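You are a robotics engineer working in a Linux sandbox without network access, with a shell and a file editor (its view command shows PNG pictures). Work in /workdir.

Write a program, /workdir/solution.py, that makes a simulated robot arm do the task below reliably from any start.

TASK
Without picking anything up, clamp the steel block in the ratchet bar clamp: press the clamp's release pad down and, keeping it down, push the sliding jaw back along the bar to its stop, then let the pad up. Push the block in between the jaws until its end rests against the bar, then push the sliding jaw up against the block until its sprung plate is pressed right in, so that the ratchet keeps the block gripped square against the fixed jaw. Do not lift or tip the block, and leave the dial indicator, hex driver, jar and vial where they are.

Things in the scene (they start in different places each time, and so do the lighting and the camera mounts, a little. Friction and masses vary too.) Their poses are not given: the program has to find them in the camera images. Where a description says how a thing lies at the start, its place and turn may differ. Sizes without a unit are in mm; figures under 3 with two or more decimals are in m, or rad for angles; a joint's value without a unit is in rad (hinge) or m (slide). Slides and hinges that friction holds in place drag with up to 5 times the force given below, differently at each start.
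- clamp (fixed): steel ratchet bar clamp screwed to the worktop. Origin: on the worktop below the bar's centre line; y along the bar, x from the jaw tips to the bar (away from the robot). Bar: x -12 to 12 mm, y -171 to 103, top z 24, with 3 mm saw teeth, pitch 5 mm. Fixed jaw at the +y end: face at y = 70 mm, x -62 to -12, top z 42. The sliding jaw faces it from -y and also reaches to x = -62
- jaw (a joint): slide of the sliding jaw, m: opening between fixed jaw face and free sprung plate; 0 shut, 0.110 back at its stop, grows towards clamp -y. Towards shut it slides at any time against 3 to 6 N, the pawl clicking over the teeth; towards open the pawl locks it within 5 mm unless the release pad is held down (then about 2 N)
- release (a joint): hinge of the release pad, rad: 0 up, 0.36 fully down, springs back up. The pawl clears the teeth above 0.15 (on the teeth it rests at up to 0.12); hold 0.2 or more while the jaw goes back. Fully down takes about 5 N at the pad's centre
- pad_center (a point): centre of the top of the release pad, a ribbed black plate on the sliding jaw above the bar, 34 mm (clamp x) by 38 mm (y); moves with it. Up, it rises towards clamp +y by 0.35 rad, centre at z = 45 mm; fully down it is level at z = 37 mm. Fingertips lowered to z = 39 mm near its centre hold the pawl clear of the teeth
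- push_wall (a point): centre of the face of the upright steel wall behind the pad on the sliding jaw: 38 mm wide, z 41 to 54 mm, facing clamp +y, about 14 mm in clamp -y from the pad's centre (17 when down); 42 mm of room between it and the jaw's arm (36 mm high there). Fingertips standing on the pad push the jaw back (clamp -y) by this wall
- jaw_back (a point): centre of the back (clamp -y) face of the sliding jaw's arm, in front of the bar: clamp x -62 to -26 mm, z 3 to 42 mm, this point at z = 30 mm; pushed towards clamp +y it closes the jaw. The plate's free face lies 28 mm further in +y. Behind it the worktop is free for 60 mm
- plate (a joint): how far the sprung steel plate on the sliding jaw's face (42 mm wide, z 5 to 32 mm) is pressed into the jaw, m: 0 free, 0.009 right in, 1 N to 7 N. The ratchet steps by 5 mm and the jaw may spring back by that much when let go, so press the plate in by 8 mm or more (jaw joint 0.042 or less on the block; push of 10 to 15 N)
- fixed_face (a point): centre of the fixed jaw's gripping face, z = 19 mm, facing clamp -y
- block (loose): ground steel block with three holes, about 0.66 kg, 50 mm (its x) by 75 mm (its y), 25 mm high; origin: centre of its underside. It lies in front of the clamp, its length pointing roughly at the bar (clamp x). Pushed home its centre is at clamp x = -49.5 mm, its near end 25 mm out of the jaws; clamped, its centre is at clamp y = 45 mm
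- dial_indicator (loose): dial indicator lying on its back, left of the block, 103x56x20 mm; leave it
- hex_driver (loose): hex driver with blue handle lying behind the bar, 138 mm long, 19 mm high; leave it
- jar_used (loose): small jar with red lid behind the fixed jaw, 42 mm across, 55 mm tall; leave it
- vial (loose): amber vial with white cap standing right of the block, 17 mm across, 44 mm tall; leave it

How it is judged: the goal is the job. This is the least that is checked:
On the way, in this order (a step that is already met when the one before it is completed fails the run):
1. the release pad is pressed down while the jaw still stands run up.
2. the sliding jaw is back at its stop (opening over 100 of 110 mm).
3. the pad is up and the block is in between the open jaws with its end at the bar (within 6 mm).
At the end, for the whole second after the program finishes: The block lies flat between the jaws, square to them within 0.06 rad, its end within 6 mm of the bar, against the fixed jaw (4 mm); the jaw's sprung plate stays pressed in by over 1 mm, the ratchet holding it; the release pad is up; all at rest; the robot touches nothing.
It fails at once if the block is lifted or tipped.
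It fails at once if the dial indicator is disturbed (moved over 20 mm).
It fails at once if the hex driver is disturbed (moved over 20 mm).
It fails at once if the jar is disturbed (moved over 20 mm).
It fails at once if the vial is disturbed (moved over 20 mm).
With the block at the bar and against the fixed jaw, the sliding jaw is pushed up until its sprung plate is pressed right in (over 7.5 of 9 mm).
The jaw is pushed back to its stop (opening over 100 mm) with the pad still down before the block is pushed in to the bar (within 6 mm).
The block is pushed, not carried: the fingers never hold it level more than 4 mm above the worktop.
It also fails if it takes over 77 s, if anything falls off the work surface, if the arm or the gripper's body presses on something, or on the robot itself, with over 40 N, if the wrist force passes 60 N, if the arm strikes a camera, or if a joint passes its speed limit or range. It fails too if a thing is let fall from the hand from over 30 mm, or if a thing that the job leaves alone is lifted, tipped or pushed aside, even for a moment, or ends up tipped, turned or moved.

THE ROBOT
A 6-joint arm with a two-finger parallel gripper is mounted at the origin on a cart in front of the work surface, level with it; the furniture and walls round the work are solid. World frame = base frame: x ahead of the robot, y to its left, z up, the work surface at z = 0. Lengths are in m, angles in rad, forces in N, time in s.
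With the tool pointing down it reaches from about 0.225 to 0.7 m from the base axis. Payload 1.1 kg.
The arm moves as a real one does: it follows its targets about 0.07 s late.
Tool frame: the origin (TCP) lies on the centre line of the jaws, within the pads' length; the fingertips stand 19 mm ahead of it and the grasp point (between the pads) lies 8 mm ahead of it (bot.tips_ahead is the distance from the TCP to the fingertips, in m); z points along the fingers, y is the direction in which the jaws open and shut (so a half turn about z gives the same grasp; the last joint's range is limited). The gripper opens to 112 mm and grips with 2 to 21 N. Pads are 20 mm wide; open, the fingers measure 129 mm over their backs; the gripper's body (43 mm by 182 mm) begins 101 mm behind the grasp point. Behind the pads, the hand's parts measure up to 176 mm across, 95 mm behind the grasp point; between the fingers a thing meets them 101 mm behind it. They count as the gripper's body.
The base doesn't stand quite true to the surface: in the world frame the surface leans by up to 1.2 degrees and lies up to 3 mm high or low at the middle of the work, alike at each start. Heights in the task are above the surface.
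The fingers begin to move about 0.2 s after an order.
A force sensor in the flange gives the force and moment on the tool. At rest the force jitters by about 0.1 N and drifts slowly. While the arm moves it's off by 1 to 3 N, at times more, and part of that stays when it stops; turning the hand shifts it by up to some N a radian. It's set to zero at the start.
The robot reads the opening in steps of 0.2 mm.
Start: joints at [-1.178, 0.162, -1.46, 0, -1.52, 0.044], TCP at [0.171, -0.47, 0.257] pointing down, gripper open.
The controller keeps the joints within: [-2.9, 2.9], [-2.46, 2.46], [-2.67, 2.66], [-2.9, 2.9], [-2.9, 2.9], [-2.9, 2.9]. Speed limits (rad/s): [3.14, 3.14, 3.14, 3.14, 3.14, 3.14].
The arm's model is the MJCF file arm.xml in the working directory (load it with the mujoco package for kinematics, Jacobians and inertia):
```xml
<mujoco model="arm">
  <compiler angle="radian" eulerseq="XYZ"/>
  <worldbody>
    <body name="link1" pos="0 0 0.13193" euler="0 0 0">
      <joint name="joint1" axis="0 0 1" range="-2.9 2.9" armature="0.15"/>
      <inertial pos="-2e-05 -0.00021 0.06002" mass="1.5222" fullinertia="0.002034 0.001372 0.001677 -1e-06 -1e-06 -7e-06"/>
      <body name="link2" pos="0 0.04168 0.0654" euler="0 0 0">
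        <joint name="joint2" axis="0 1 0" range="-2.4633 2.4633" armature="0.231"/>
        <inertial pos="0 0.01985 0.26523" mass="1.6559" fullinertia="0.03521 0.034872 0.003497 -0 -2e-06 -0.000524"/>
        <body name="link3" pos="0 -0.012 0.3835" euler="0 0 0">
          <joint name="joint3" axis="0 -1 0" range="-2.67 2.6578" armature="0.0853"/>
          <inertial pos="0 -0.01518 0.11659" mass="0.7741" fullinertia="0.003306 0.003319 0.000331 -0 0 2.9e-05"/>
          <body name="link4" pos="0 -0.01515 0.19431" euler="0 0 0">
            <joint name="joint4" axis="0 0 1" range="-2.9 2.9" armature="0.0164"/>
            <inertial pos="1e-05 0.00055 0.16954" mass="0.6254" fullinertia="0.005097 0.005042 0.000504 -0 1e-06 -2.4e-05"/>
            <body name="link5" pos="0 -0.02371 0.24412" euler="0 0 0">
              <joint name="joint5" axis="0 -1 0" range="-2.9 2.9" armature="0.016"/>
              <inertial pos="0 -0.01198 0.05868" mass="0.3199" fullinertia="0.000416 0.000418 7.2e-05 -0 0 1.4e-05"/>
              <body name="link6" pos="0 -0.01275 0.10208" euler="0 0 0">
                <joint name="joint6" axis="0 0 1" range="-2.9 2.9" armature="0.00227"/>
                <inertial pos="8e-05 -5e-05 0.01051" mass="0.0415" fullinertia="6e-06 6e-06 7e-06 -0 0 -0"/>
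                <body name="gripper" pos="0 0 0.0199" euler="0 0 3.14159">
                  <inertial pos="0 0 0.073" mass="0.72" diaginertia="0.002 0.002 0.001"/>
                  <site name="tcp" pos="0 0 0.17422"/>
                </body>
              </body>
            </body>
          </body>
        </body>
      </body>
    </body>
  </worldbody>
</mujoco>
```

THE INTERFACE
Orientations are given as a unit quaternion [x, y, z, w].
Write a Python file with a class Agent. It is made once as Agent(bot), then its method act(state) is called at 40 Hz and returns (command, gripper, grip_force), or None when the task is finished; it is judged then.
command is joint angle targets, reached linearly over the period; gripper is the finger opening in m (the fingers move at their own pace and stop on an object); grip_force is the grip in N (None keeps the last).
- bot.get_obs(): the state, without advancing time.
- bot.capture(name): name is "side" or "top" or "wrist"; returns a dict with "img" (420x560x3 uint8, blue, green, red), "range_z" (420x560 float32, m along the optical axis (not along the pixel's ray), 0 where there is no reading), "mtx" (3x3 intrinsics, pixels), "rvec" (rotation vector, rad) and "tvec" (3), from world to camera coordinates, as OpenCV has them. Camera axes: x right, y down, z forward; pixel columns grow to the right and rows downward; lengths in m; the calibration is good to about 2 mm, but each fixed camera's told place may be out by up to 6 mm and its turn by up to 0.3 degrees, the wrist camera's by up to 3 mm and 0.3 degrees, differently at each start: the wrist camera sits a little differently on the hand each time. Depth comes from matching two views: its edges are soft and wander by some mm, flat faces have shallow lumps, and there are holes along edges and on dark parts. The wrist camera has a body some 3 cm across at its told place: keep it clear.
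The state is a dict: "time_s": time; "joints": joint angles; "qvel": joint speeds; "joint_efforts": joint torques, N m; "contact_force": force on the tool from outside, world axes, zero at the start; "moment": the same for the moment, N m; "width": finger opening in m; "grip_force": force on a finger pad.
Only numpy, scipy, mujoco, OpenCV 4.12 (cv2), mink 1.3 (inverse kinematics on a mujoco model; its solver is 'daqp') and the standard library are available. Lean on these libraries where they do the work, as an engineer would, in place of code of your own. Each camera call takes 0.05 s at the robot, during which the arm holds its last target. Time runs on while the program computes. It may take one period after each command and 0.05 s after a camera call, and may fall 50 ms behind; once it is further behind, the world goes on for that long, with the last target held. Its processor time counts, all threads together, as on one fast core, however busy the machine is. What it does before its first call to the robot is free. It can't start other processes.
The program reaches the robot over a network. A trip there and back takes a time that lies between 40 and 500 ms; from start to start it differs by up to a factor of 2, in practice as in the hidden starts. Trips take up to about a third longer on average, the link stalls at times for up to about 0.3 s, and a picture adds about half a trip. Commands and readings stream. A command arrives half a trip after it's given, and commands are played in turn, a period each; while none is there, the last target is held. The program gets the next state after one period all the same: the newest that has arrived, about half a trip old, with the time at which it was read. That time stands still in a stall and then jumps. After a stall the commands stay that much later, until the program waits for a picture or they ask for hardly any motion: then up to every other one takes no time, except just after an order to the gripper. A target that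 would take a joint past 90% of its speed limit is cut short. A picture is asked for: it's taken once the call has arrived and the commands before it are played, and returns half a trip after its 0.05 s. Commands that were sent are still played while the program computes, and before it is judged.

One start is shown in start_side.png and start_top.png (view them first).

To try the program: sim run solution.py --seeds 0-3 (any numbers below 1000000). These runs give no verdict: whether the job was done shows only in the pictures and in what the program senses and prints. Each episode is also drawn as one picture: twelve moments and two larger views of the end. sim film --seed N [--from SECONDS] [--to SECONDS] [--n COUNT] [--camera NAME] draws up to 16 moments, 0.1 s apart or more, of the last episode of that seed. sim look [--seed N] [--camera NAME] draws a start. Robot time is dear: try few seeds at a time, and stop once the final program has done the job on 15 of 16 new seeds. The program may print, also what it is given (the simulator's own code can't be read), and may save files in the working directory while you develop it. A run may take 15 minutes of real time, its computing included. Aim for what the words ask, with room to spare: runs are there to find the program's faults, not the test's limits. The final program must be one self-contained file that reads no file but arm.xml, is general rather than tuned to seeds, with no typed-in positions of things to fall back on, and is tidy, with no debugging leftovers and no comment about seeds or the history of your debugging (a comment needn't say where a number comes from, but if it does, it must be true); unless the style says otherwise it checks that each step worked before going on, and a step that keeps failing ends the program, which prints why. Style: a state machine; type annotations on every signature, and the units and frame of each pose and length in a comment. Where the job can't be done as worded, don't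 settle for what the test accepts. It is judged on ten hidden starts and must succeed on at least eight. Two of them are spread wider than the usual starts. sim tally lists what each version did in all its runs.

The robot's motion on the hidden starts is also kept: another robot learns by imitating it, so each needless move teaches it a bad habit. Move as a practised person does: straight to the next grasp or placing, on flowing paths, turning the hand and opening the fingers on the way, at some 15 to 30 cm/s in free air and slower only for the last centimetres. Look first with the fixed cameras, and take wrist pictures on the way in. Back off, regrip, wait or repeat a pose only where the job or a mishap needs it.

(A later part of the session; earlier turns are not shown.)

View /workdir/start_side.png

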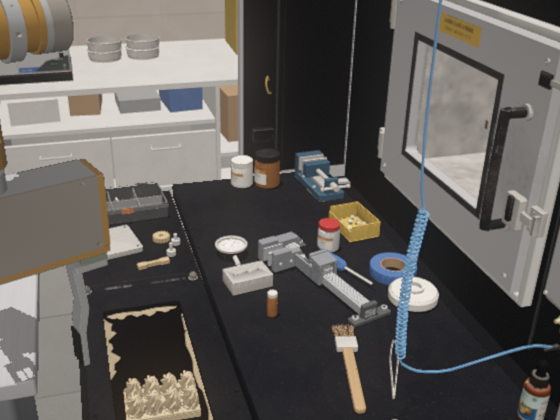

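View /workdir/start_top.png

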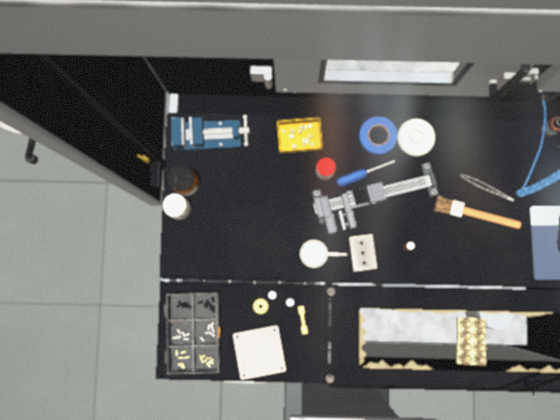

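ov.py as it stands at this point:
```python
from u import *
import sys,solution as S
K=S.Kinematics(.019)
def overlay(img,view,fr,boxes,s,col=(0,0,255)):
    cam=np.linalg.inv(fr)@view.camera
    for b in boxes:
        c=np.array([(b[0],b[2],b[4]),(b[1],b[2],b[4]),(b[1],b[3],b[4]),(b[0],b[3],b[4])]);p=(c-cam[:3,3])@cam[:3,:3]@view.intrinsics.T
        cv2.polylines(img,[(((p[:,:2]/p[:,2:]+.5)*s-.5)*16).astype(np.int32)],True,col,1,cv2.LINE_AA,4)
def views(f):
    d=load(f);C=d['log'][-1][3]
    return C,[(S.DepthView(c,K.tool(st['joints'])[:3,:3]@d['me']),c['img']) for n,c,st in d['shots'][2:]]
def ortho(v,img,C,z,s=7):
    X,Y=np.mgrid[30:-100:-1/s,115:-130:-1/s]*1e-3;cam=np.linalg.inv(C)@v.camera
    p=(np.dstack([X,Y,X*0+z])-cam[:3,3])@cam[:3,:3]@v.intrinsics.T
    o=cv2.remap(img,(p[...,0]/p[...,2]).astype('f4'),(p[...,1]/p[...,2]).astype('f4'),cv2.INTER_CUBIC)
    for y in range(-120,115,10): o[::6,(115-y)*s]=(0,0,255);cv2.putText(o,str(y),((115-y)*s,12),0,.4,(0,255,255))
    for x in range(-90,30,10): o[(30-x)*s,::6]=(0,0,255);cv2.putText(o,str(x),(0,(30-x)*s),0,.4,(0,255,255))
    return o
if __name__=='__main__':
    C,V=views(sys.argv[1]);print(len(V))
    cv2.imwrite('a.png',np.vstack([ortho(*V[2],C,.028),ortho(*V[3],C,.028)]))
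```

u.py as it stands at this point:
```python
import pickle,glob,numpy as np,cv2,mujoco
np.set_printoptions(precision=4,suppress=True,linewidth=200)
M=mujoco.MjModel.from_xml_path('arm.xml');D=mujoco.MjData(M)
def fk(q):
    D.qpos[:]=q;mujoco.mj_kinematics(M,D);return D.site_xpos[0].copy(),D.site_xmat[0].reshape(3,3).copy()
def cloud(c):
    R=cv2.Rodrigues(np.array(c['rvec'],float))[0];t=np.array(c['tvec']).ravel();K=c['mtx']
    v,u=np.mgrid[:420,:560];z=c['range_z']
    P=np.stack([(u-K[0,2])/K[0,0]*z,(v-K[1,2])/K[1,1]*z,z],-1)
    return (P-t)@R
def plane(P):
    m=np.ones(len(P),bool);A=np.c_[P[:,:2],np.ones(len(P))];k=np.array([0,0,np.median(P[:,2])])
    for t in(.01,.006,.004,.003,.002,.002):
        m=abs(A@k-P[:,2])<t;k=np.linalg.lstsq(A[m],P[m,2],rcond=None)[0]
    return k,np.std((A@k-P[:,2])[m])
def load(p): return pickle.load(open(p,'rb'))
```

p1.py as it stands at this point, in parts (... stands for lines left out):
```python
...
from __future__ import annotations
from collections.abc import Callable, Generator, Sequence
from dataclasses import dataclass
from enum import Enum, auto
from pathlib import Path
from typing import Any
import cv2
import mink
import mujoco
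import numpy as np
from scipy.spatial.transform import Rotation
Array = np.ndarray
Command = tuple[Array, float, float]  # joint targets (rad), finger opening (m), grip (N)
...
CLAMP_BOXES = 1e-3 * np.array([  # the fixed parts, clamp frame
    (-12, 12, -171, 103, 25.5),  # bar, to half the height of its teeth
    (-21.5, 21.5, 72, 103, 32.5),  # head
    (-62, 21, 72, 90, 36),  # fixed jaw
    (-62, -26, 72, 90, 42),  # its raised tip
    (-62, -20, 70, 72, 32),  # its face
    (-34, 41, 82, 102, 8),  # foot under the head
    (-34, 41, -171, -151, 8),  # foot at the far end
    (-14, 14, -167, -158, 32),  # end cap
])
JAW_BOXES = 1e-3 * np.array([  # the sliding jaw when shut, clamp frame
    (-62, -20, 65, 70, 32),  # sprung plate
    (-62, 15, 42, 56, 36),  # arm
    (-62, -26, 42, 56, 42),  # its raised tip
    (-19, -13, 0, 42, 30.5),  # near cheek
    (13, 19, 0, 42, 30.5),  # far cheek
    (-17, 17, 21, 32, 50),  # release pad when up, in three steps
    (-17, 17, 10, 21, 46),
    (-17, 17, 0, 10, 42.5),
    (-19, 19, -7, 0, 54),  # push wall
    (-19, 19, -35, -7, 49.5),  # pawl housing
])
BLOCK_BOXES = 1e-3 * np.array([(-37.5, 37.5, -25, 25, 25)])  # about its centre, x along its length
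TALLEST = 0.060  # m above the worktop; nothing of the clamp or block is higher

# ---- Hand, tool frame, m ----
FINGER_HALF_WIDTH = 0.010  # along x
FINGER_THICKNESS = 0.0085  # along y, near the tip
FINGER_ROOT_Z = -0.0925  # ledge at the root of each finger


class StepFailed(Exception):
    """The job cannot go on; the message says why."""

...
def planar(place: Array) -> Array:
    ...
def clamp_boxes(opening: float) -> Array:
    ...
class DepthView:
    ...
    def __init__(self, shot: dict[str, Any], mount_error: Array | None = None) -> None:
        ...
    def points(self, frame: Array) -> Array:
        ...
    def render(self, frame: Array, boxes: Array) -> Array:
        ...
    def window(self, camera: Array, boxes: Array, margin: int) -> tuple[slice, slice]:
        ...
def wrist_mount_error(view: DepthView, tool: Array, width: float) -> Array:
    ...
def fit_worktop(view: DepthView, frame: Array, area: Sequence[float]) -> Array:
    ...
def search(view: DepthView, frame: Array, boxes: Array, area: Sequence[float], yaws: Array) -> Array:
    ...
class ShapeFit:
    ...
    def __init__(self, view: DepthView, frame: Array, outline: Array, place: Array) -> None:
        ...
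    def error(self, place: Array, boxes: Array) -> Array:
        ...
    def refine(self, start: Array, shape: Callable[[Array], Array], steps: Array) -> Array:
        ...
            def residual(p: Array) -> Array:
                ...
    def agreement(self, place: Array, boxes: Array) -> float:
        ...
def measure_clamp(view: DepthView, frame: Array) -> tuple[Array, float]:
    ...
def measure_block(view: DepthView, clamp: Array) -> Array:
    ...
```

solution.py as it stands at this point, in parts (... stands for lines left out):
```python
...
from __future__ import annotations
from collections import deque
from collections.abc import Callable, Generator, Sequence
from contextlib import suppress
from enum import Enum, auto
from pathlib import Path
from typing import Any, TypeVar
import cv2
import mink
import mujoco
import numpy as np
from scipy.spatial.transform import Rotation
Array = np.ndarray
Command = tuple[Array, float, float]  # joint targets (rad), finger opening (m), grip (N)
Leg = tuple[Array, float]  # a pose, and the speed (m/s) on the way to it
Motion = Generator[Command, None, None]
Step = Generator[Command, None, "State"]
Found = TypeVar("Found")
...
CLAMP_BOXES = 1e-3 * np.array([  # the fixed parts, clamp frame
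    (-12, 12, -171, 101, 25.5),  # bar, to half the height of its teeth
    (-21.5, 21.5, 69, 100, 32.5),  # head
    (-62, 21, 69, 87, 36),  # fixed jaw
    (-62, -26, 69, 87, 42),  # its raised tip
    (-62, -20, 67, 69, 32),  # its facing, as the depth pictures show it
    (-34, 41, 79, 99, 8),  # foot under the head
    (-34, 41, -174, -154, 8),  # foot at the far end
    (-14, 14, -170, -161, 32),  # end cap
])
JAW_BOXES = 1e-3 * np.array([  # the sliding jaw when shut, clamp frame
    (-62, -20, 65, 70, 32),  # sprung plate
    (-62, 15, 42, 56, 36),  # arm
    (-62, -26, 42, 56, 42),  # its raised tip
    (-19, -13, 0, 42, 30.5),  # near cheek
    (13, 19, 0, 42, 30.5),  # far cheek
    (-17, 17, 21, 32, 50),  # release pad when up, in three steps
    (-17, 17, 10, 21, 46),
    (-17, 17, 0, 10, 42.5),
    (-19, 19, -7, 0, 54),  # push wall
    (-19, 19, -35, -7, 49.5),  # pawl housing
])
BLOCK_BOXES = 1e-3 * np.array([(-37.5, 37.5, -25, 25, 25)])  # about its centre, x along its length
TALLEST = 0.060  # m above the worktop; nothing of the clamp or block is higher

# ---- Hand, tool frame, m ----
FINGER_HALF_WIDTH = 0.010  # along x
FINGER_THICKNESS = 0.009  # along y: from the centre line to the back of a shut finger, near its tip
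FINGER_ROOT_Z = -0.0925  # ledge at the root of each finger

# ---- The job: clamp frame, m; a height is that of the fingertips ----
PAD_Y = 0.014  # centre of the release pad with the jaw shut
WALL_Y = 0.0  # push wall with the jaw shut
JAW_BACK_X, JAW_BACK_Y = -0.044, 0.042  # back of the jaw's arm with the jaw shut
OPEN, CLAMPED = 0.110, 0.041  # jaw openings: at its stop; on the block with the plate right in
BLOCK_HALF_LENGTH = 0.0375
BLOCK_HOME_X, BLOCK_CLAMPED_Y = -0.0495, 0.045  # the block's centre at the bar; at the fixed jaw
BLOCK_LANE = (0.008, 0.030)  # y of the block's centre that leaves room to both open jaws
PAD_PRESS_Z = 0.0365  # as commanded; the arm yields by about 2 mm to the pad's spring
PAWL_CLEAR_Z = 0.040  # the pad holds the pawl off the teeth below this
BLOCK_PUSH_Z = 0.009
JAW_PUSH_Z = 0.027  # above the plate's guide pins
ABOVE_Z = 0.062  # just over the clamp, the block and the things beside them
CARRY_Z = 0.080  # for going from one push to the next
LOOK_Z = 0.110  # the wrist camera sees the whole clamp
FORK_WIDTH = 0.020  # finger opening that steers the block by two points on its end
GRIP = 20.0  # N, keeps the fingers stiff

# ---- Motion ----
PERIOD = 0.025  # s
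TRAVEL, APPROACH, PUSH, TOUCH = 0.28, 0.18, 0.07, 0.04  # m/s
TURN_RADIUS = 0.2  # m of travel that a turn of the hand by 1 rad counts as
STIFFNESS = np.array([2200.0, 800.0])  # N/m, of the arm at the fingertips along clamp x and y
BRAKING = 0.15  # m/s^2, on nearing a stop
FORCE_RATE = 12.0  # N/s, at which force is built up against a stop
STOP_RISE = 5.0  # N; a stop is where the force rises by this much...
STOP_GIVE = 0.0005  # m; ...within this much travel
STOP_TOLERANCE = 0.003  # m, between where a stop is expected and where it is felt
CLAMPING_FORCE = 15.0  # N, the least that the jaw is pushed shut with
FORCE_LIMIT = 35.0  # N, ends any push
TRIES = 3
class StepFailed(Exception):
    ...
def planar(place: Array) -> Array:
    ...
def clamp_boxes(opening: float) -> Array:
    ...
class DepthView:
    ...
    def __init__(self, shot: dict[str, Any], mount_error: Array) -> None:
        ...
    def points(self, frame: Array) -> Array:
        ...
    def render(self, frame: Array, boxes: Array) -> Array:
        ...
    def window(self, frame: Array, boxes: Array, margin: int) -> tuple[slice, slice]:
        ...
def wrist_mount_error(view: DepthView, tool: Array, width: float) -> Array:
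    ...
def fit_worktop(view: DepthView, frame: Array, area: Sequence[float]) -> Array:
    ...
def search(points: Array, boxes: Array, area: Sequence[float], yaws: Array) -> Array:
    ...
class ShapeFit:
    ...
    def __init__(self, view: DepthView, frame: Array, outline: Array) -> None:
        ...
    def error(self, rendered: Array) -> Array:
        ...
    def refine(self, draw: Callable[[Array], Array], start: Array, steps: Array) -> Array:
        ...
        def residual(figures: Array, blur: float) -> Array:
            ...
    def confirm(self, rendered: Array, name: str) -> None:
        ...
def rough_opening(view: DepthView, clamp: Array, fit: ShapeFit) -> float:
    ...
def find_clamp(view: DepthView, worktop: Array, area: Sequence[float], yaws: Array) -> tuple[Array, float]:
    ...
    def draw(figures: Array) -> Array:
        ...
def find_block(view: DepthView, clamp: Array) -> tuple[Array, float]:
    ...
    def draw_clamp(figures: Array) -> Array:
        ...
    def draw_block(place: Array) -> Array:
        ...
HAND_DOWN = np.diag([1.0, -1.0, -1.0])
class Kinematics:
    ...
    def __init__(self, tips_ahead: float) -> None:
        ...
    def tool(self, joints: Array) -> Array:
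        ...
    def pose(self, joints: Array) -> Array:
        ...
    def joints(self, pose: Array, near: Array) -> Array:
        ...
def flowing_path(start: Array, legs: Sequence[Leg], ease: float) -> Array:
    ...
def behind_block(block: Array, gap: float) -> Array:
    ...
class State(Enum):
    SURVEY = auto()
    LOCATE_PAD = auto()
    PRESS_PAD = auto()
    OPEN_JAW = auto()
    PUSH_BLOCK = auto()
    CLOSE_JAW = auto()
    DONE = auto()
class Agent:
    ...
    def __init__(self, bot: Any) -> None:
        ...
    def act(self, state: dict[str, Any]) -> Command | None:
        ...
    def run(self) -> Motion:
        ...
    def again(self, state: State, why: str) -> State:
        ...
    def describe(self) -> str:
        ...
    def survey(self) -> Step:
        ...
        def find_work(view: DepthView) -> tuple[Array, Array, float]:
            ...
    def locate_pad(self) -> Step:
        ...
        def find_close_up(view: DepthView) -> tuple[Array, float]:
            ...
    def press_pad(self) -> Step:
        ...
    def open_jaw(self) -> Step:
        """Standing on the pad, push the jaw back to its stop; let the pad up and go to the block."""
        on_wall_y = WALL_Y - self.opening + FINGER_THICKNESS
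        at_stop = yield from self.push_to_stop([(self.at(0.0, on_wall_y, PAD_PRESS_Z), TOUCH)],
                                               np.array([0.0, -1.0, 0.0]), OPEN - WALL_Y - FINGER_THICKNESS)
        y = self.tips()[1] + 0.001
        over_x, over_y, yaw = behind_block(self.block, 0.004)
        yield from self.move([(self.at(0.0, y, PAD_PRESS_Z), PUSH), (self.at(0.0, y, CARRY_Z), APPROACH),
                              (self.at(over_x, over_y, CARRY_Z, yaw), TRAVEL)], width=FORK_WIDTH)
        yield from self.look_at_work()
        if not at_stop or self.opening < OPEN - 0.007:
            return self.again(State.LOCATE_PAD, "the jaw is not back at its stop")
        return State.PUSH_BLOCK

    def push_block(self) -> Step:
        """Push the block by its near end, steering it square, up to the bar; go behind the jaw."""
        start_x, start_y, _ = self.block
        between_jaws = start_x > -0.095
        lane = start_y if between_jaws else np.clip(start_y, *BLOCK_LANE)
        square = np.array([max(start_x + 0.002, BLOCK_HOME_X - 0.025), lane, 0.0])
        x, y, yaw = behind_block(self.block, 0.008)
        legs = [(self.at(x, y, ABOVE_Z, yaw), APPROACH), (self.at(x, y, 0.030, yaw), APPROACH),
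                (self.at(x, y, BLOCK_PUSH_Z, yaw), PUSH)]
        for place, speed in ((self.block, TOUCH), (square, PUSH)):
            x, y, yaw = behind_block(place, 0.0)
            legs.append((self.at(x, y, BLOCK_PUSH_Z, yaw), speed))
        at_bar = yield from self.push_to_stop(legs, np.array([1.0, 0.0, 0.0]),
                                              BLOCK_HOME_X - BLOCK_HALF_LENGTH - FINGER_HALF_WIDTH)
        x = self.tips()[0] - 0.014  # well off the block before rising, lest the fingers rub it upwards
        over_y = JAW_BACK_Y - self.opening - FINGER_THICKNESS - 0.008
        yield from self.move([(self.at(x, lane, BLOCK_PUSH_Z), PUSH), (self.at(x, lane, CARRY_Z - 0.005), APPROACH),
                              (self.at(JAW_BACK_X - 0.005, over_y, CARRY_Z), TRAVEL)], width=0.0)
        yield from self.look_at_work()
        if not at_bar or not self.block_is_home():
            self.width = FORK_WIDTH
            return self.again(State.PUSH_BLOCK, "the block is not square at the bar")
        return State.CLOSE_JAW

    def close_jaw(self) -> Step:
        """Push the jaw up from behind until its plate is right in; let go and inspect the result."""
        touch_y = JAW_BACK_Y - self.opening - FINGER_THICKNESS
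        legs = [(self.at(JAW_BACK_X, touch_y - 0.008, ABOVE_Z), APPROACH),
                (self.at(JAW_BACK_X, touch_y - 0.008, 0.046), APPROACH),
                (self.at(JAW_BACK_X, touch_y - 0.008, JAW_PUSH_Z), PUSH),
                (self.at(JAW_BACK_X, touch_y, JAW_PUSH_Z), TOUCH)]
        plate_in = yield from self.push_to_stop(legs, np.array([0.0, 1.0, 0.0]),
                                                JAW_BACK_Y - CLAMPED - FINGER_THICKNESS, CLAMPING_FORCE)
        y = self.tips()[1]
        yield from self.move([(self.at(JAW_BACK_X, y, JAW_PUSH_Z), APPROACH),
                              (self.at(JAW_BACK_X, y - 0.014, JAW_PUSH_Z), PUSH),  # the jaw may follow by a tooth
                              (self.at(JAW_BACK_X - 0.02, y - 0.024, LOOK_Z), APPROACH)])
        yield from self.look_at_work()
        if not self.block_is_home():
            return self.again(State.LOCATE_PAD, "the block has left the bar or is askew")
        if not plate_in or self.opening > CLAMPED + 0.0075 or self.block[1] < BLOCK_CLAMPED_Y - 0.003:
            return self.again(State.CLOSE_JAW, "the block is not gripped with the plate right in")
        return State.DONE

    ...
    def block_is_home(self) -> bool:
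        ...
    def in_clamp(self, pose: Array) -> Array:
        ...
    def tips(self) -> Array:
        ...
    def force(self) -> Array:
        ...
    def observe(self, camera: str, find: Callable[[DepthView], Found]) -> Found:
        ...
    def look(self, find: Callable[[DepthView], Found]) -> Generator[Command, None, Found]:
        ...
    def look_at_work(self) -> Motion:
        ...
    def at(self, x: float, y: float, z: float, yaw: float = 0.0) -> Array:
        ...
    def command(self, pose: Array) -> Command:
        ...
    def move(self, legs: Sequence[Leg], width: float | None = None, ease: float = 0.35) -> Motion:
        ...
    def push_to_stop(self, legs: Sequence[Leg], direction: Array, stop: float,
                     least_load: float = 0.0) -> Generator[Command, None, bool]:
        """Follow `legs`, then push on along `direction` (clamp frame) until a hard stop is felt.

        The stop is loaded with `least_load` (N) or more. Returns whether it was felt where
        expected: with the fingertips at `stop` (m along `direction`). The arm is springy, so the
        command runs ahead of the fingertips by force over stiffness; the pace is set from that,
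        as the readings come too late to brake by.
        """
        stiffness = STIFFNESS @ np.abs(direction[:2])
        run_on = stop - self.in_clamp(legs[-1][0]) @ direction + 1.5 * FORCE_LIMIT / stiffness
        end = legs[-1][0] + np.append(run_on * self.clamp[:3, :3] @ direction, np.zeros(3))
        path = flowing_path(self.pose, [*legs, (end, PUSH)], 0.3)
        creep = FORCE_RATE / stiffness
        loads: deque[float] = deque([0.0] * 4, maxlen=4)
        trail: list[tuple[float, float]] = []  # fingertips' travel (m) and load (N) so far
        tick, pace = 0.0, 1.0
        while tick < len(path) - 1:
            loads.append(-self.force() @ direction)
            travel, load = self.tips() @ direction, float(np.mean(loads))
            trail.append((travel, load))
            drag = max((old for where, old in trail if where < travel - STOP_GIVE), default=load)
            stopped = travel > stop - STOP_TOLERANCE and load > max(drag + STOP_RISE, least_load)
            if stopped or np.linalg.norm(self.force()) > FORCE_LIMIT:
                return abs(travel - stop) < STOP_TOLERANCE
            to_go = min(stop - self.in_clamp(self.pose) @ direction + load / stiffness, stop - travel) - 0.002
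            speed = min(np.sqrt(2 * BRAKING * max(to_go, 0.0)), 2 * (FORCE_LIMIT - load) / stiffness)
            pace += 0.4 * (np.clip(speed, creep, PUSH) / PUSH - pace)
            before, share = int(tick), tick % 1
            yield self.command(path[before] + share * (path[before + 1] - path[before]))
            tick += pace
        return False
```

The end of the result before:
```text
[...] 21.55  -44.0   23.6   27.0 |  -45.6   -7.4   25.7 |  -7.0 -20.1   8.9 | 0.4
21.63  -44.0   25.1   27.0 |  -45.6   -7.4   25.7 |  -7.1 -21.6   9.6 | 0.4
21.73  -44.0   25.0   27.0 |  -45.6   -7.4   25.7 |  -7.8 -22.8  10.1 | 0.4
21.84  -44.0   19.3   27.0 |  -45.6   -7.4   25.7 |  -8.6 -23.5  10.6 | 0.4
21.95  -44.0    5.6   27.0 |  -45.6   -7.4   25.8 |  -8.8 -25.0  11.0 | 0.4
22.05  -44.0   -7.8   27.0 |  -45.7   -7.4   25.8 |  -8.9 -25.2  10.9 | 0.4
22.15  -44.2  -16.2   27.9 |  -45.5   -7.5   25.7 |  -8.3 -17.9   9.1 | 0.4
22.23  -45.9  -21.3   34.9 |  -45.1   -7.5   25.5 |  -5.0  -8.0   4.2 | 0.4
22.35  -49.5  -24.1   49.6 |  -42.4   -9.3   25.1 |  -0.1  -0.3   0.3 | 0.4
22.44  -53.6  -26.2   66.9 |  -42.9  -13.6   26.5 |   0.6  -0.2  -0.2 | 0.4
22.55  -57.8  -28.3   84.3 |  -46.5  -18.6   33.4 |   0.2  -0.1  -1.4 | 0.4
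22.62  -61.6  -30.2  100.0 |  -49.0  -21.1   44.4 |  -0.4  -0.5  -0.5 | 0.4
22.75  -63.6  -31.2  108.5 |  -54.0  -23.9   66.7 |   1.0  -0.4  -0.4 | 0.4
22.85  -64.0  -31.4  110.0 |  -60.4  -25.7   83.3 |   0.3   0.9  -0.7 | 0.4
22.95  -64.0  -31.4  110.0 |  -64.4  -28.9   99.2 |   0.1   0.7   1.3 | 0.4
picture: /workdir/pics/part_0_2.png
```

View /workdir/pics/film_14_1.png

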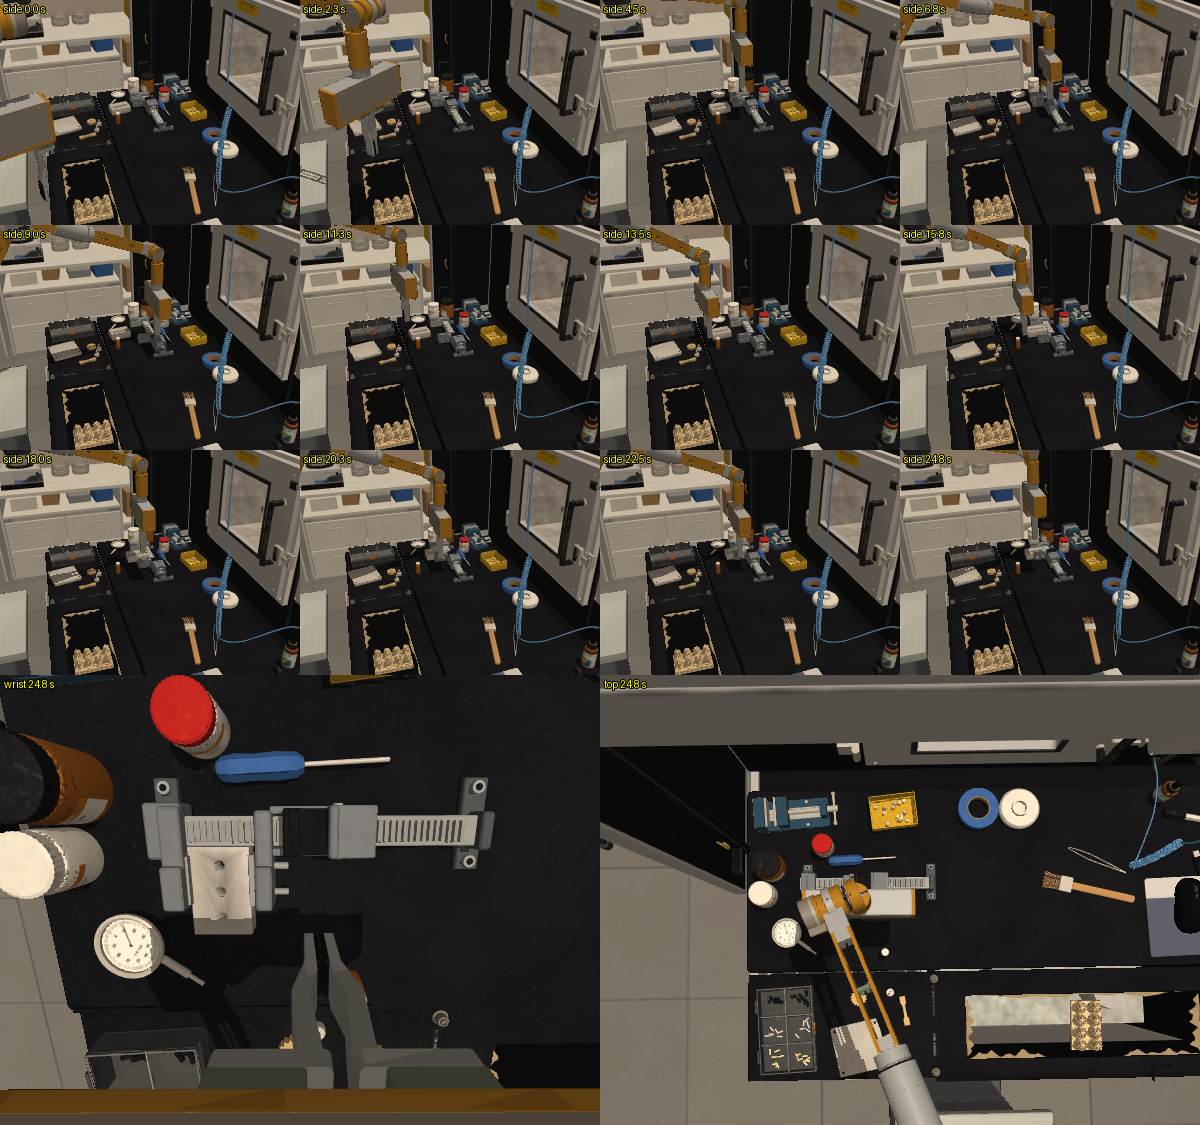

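```bash
cd /workdir; python - <<'E'
s=open('solution.py').read()
s=s.replace("FINGER_THICKNESS = 0.009 ","FINGER_THICKNESS = 0.0085 ")
s=s.replace("PAD_Y = 0.014  # centre of the release pad with the jaw shut","PAD_Y = 0.016  # where to press the release pad with the jaw shut")
s=s.replace("y = self.tips()[1] + 0.001","y = self.tips()[1] + 0.003")
s=s.replace("BLOCK_CLAMPED_Y - 0.003","BLOCK_CLAMPED_Y - 0.0035")
s=s.replace("FORCE_RATE =","REACTION = 0.35  # s, from a contact until the arm answers it\nFORCE_RATE =")
s=s.replace('''            speed = min(np.sqrt(2 * BRAKING * max(to_go, 0.0)), 2 * (FORCE_LIMIT - load) / stiffness)
            pace += 0.4 * (np.clip(speed, creep, PUSH) / PUSH - pace)
''','''            speed = min(np.sqrt(2 * BRAKING * max(to_go, 0.0)), (FORCE_LIMIT - load) / stiffness / REACTION)
            if self.in_clamp(self.pose)[2] < height + 0.002:  # the way down keeps its own pace
                pace += 0.4 * (np.clip(speed, creep, PUSH) / PUSH - pace)
''').replace("        creep = FORCE_RATE / stiffness\n","        creep, height = FORCE_RATE / stiffness, self.in_clamp(end)[2]\n")
s=s.replace("for place, speed in ((self.block, TOUCH), (square, PUSH)):","for place in (self.block, square):").replace("legs.append((self.at(x, y, BLOCK_PUSH_Z, yaw), speed))","legs.append((self.at(x, y, BLOCK_PUSH_Z, yaw), PUSH))")
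open('solution.py','w').write(s)
E
cat > v8.py <<'E'
from ov import *
for f in sorted(glob.glob('data/r_*'))[-4:]:
    C,V=views(f)
    for v,_ in V[:1]:
        W=v.points(np.eye(4));H=v.points(C)[...,2]
        for x0 in(.38,.39,.40,.41,.42,.43,.44):
            m=(W[...,0]>x0)&(W[...,0]<x0+.01)&(H<.03)&(W[...,1]>-.05)&(W[...,1]<.36)
            print(x0,np.percentile(H[m],[50,99,99.9])*1e3 if m.sum() else None,end=' ')
        print()
d=load(sorted(glob.glob('data/w_*'))[-1])
for c in d['w'][3:4]:
    W=cloud(c)
    for x0 in np.arange(.37,.45,.005):
        m=(W[...,0]>x0)&(W[...,0]<x0+.005)&(W[...,2]<.03)&(W[...,1]>.1)&(c['range_z']>0);print(round(x0,3),np.percentile(W[m][:,2],[50,99,100])*1e3)
E
python v8.py
```

View /workdir/pics/part_0_2.png

```text
0.38 [-16.845  -14.9554 -14.8852] 0.39 [-14.7697  -6.1375  -5.0357] 0.4 [-14.6555   1.4235   5.1011] 0.41 [-14.4668  10.1005  13.7467] 0.42 [-14.5636  21.9476  26.723 ] 0.43 [-6.4595 28.1751 29.8746] 0.44 [ 1.2984  4.7759 22.5604] 
0.38 [-14.2175  16.8933  26.9866] 0.39 [-13.7525  15.6433  17.1769] 0.4 [-14.6897  15.8045  25.0048] 0.41 [-14.4238  15.2728  16.7802] 0.42 [-14.7958   7.2849  19.0396] 0.43 [-7.0329 13.1296 26.8586] 0.44 [ 1.0684  4.3717 17.8079] 
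0.38 [-15.6891 -10.7308 -10.4388] 0.39 [-15.0366  -4.6836  -1.2976] 0.4 [-14.9334   0.4724   5.9951] 0.41 [-14.9473  -7.5745  17.4974] 0.42 [-14.8195  -0.9391  21.4149] 0.43 [-8.8379 17.6004 27.6837] 0.44 [-0.1357  4.5864 23.1205] 
0.38 [-14.8379  -0.9003   0.5797] 0.39 [-14.6545   7.6051   9.839 ] 0.4 [-14.4062  15.8118  20.9228] 0.41 [-14.5328  17.8022  27.5733] 0.42 [-14.6646   5.9122  24.5722] 0.43 [-6.3789 12.4673 20.1303] 0.44 [ 0.9335  4.4901 22.2566] 
0.37 [-13.5877  -2.7188  -1.7139]
0.375 [-13.231   -2.4475  -1.5189]
0.38 [-13.1531  -2.3512  -0.127 ]
0.385 [-13.5232  -2.2627   6.6473]
0.39 [-13.625    7.335   12.7255]
0.395 [-13.3615  11.8459  13.5143]
0.4 [-13.8842  -2.5087   0.7583]
0.405 [-14.1573   7.6574   9.0224]
0.41 [-14.129    7.205    9.2649]
0.415 [-14.2457  -3.2637  -1.5791]
0.42 [-14.4079 -12.5027 -11.5479]
0.425 [-14.4216 -12.5579 -11.4632]
0.43 [-14.3303 -11.097  -10.2123]
0.435 [-8.5666 -2.4272 -1.7266]
0.44 [0.5593 4.6254 5.0403]
0.445 [1.1473 5.201  6.0054]
0.45 [ 0.3727  7.5458 11.6392]
```

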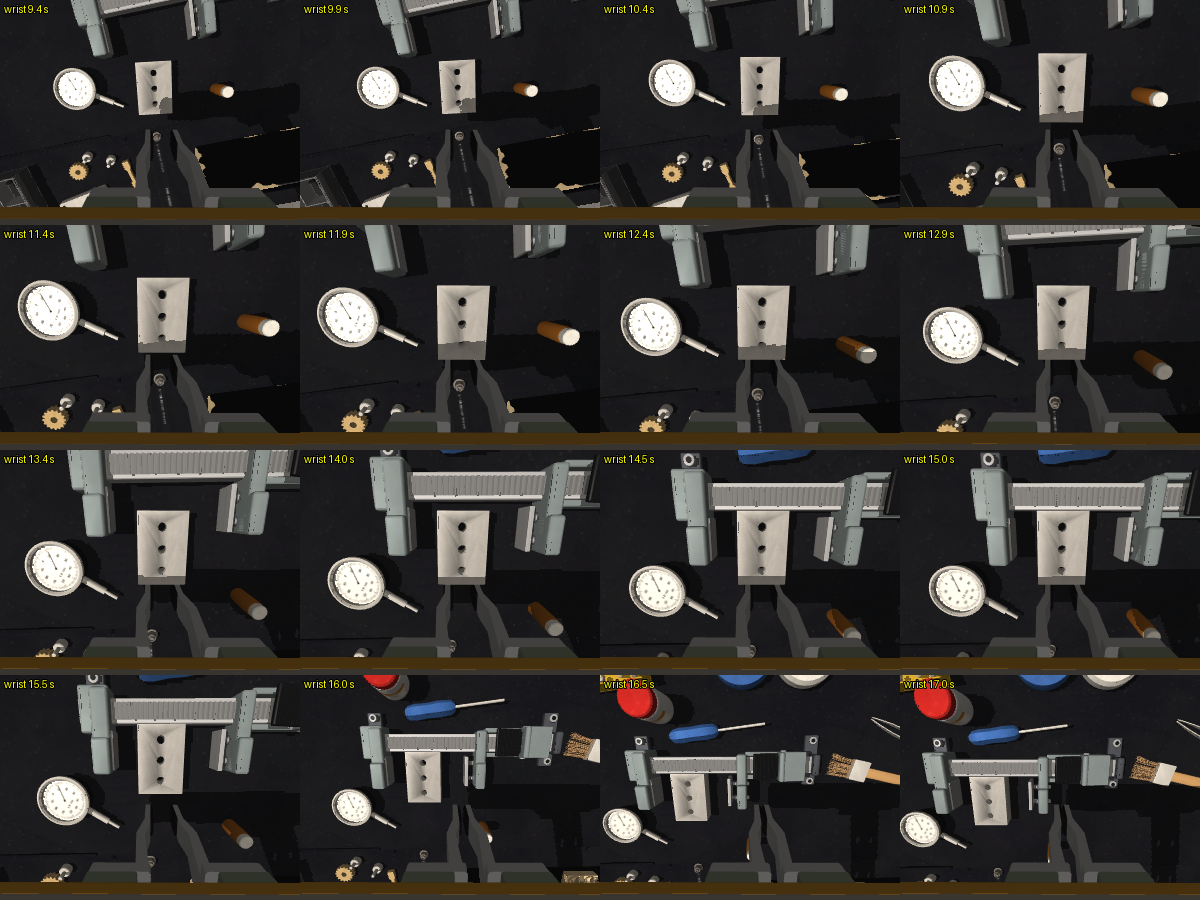

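```bash
cd /workdir; sed -i 's/^BLOCK_PUSH_Z = 0.009/BLOCK_PUSH_Z = 0.013/' solution.py
cat > t3.py <<'E'
from u import *
from solution import *
rng=np.random.default_rng(0);A=(.42,.74,-.3,.4)
for f in sorted(glob.glob('data/s_*')):
    c=load(f)['top'];v=DepthView(c,np.zeros(3));c0,_=find_clamp(v,fit_worktop(v,np.eye(4),A),A,np.arange(-.8,.81,.05));b0,o0=find_block(v,c0);cam=v.camera.copy();E=[]
    for k in range(6):
        T=c0@planar(np.array([rng.uniform(-.02,.05),rng.uniform(-.12,.08),rng.uniform(-.4,.4)]))@np.linalg.inv(c0);v.camera=T@cam
        c1,_=find_clamp(v,fit_worktop(v,np.eye(4),A),A,np.arange(-.8,.81,.05));b,o=find_block(v,c1);e=np.linalg.inv(T@c0)@c1
        E.append(np.r_[e[:3,3]*1e3,e[1,0],(b-b0)*[1e3,1e3,1],(o-o0)*1e3])
    print(np.abs(E).max(0))
E
python t3.py; cat solution.py logtail.txt > dev.py; sim run dev.py --seeds 5-8
cat > dist.py <<'E'
from ov import *
def orth(v,img,C,z=.018,s=2):
    X,Y=np.mgrid[110:-180:-1/s,180:-140:-1/s]*1e-3;P=v.points(C).reshape(-1,3);I=img.reshape(-1,3);m=(P[:,2]<.06)&(P[:,2]>.004);P=P[m]
    o=np.zeros(X.shape,np.float32);i=((.11-P[:,0])*1e3*s).astype(int);j=((.18-P[:,1])*1e3*s).astype(int);k=(i>=0)&(j>=0)&(i<o.shape[0])&(j<o.shape[1])
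    np.maximum.at(o,(i[k],j[k]),P[k,2]);return np.clip(cv2.dilate(o,np.ones((3,3)))/.05*255,0,255).astype(np.uint8)
out=[]
for f in sorted(glob.glob('data/r_*'))[-4:]:
    C,V=views(f);a,b=orth(*V[0],C),orth(*V[-1],C);out.append(np.dstack([b,b,a]))
cv2.imwrite('a.png',np.vstack([np.hstack(out[:2]),np.hstack(out[2:])]))
E
python dist.py
```

View /workdir/a.png

```text
[0.1858 0.101  0.2587 0.0011 0.5488 0.1372 0.0185 0.1366]
[0.2115 0.8576 0.1602 0.0042 0.2388 0.5962 0.0068 1.032 ]
[0.0521 0.2182 0.2722 0.0006 0.2952 0.8697 0.0363 0.1435]
[0.2242 0.2678 0.4611 0.0028 0.3509 0.3426 0.0075 0.1988]
[0.1209 0.0654 0.3249 0.0032 0.1067 0.4846 0.0184 0.1025]
[0.1303 0.2969 0.2829 0.0045 0.2778 0.5677 0.0141 0.2593]
seed 5: ran (22.34 s, 0.58 s of it while the program computed)
  peaks (forces smoothed over 0.04 s; joint_speed as a share of its limit): {'wrist_N': 25.47, 'joint_speed': 0.25}
  printed:
    0.0 jaw opening 28.1 mm, block at clamp x -124.2 mm, y 12.4 mm, turned -0.143 rad [621.2 124.5  -4.2] 0.042
    4.28 jaw opening 31.1 mm, block at clamp x -124.2 mm, y 12.4 mm, turned -0.143 rad [621.4 122.7  -2.7] 0.044
       pad [  0.8 -13.4  39.7] [-0.9  4.   3.8]
       push True t 8.32 past stop -0.3 [   1.5 -101.2   37.1] [-0.4 12.8  8.7]
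    10.02 jaw opening 110.3 mm, block at clamp x -124.8 mm, y 11.7 mm, turned -0.129 rad [621.4 122.7  -2.7] 0.044
       push True t 13.91 past stop -0.7 [-97.7  11.5  13.1] [-8.2 -1.3  4.6]
    15.26 jaw opening 110.0 mm, block at clamp x -49.4 mm, y 11.6 mm, turned 0.002 rad [621.4 122.7  -2.7] 0.044
       push True t 19.26 past stop 0.3 [-44.9  -7.2  27.4] [ -3.3 -21.7   7. ]
    Done: jaw opening 41.1 mm, block at clamp x -50.1 mm, y 43.6 mm, turned -0.032 rad
    20.51 jaw opening 41.1 mm, block at clamp x -50.1 mm, y 43.6 mm, turned -0.032 rad [621.4 122.7  -2.7] 0.044
    /workdir/data/r_1799215029237713069.pkl [2.1 0.4 1.5]
seed 6: ran (21.03 s, 0.57 s of it while the program computed)
  peaks (forces smoothed over 0.04 s; joint_speed as a share of its limit): {'wrist_N': 24.31, 'joint_speed': 0.26}
  printed:
    0.0 jaw opening 32.4 mm, block at clamp x -111.9 mm, y 18.0 mm, turned 0.000 rad [612.9  70.    0.5] 0.08
    3.89 jaw opening 33.1 mm, block at clamp x -111.9 mm, y 18.0 mm, turned 0.000 rad [611.7  71.8  -2.6] 0.082
       pad [  0.6 -15.6  39.8] [0.6 2.5 4.4]
       push True t 7.82 past stop 0.1 [   0.6 -101.6   37.3] [ 0.5 13.2  8.5]
    9.45 jaw opening 109.5 mm, block at clamp x -112.4 mm, y 17.8 mm, turned -0.056 rad [611.7  71.8  -2.6] 0.082
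       push True t 12.93 past stop -0.0 [-97.   17.8  13.1] [-8.3  0.1  4.9]
    14.36 jaw opening 109.9 mm, block at clamp x -49.4 mm, y 16.4 mm, turned 0.008 rad [611.7  71.8  -2.6] 0.082
       push True t 18.07 past stop 0.3 [-44.5  -7.2  26.3] [  1.4 -21.   -0.5]
    Done: jaw opening 40.6 mm, block at clamp x -50.0 mm, y 43.5 mm, turned -0.039 rad
    19.32 jaw opening 40.6 mm, block at clamp x -50.0 mm, y 43.5 mm, turned -0.039 rad [611.7  71.8  -2.6] 0.082
    /workdir/data/r_1799215030223080730.pkl [ 0.1  0.7 -2. ]
seed 7: ran (22.32 s, 0.59 s of it while the program computed)
  peaks (forces smoothed over 0.04 s; joint_speed as a share of its limit): {'wrist_N': 24.12, 'joint_speed': 0.22}
  printed:
    0.0 jaw opening 13.7 mm, block at clamp x -120.3 mm, y 20.4 mm, turned 0.173 rad [618.  213.1  -0.5] 0.013
    4.33 jaw opening 13.0 mm, block at clamp x -120.3 mm, y 20.4 mm, turned 0.173 rad [615.1 211.1  -0.9] 0.031
       pad [ 0.8  4.6 39.5] [-1.   2.5  3.8]
       push True t 8.43 past stop -0.1 [   0.7 -101.4   36.4] [ 0.4 12.3  5.6]
    10.07 jaw opening 109.4 mm, block at clamp x -121.3 mm, y 22.6 mm, turned 0.096 rad [615.1 211.1  -0.9] 0.031
       push True t 14.10 past stop 0.1 [-96.9  22.6  13.2] [-7.6 -0.3  4.4]
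    15.55 jaw opening 110.0 mm, block at clamp x -49.2 mm, y 21.7 mm, turned -0.003 rad [615.1 211.1  -0.9] 0.031
       push True t 19.40 past stop 0.4 [-45.1  -7.1  25.9] [ -4.1 -20.4   6. ]
    Done: jaw opening 40.6 mm, block at clamp x -49.8 mm, y 44.1 mm, turned -0.019 rad
    20.62 jaw opening 40.6 mm, block at clamp x -49.8 mm, y 44.1 mm, turned -0.019 rad [615.1 211.1  -0.9] 0.031
    /workdir/data/r_1799215030642234055.pkl [ 0.2 -1.2 -0.4]
seed 8: ran (22.37 s, 0.57 s of it while the program computed)
  peaks (forces smoothed over 0.04 s; joint_speed as a share of its limit): {'wrist_N': 23.67, 'joint_speed': 0.28}
  printed:
    0.0 jaw opening 13.8 mm, block at clamp x -114.1 mm, y 12.0 mm, turned -0.057 rad [621.1 153.7  -1.4] 0.231
    4.29 jaw opening 12.9 mm, block at clamp x -114.1 mm, y 12.0 mm, turned -0.057 rad [621.5 153.3  -2.8] 0.222
       pad [ 0.7  4.9 39.9] [-0.2  1.7  4. ]
       push True t 8.68 past stop -0.2 [   1.3 -101.3   37.3] [ 0.3 11.5  7.9]
    10.33 jaw opening 110.5 mm, block at clamp x -114.0 mm, y 11.8 mm, turned -0.037 rad [621.5 153.3  -2.8] 0.222
       push True t 13.97 past stop -0.3 [-97.3  11.6  13.1] [-8.2  0.3  4.9]
    15.38 jaw opening 110.1 mm, block at clamp x -49.4 mm, y 11.8 mm, turned -0.002 rad [621.5 153.3  -2.8] 0.222
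       push True t 19.38 past stop 0.3 [-44.8  -7.2  26.4] [  0.4 -20.3  -0.1]
    Done: jaw opening 41.2 mm, block at clamp x -49.9 mm, y 43.3 mm, turned -0.044 rad
    20.61 jaw opening 41.2 mm, block at clamp x -49.9 mm, y 43.3 mm, turned -0.044 rad [621.5 153.3  -2.8] 0.222
    /workdir/data/r_1799215031174212353.pkl [-1.  -1.4  0.1]
seed 5 drawn, picture: /workdir/pics/film_18_5.png
seed 6 drawn, picture: /workdir/pics/film_18_6.png
seed 7 drawn, picture: /workdir/pics/film_18_7.png
seed 8 drawn, picture: /workdir/pics/film_18_8.png
4 run
```

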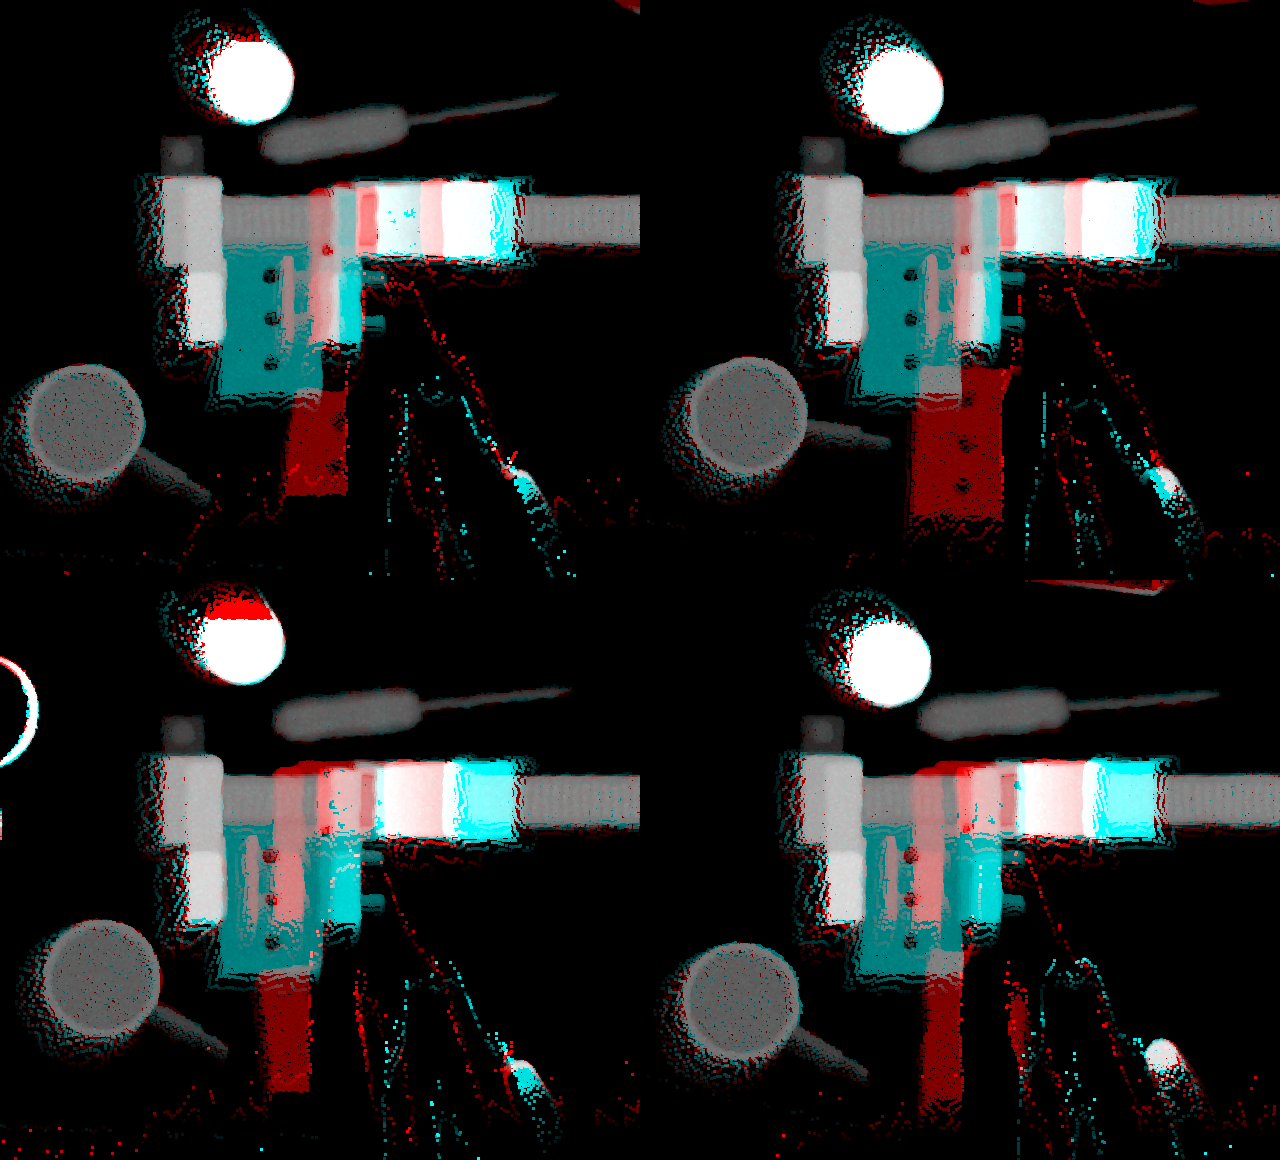

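```bash
cd /workdir; cat > v9.py <<'E'
from ov import *
out=[]
for f in sorted(glob.glob('data/r_*'))[-4:]:
    C,V=views(f);v,img=V[-1];H=v.points(C)[...,2]
    h=cv2.applyColorMap(np.clip(np.nan_to_num(H)/.045*255,0,255).astype(np.uint8),cv2.COLORMAP_TURBO)
    out.append(np.vstack([ortho(v,i,C,.025,5)[:,100:600] for i in(img,h)]))
cv2.imwrite('a.png',np.hstack(out))
E
python v9.py
```

View /workdir/a.png

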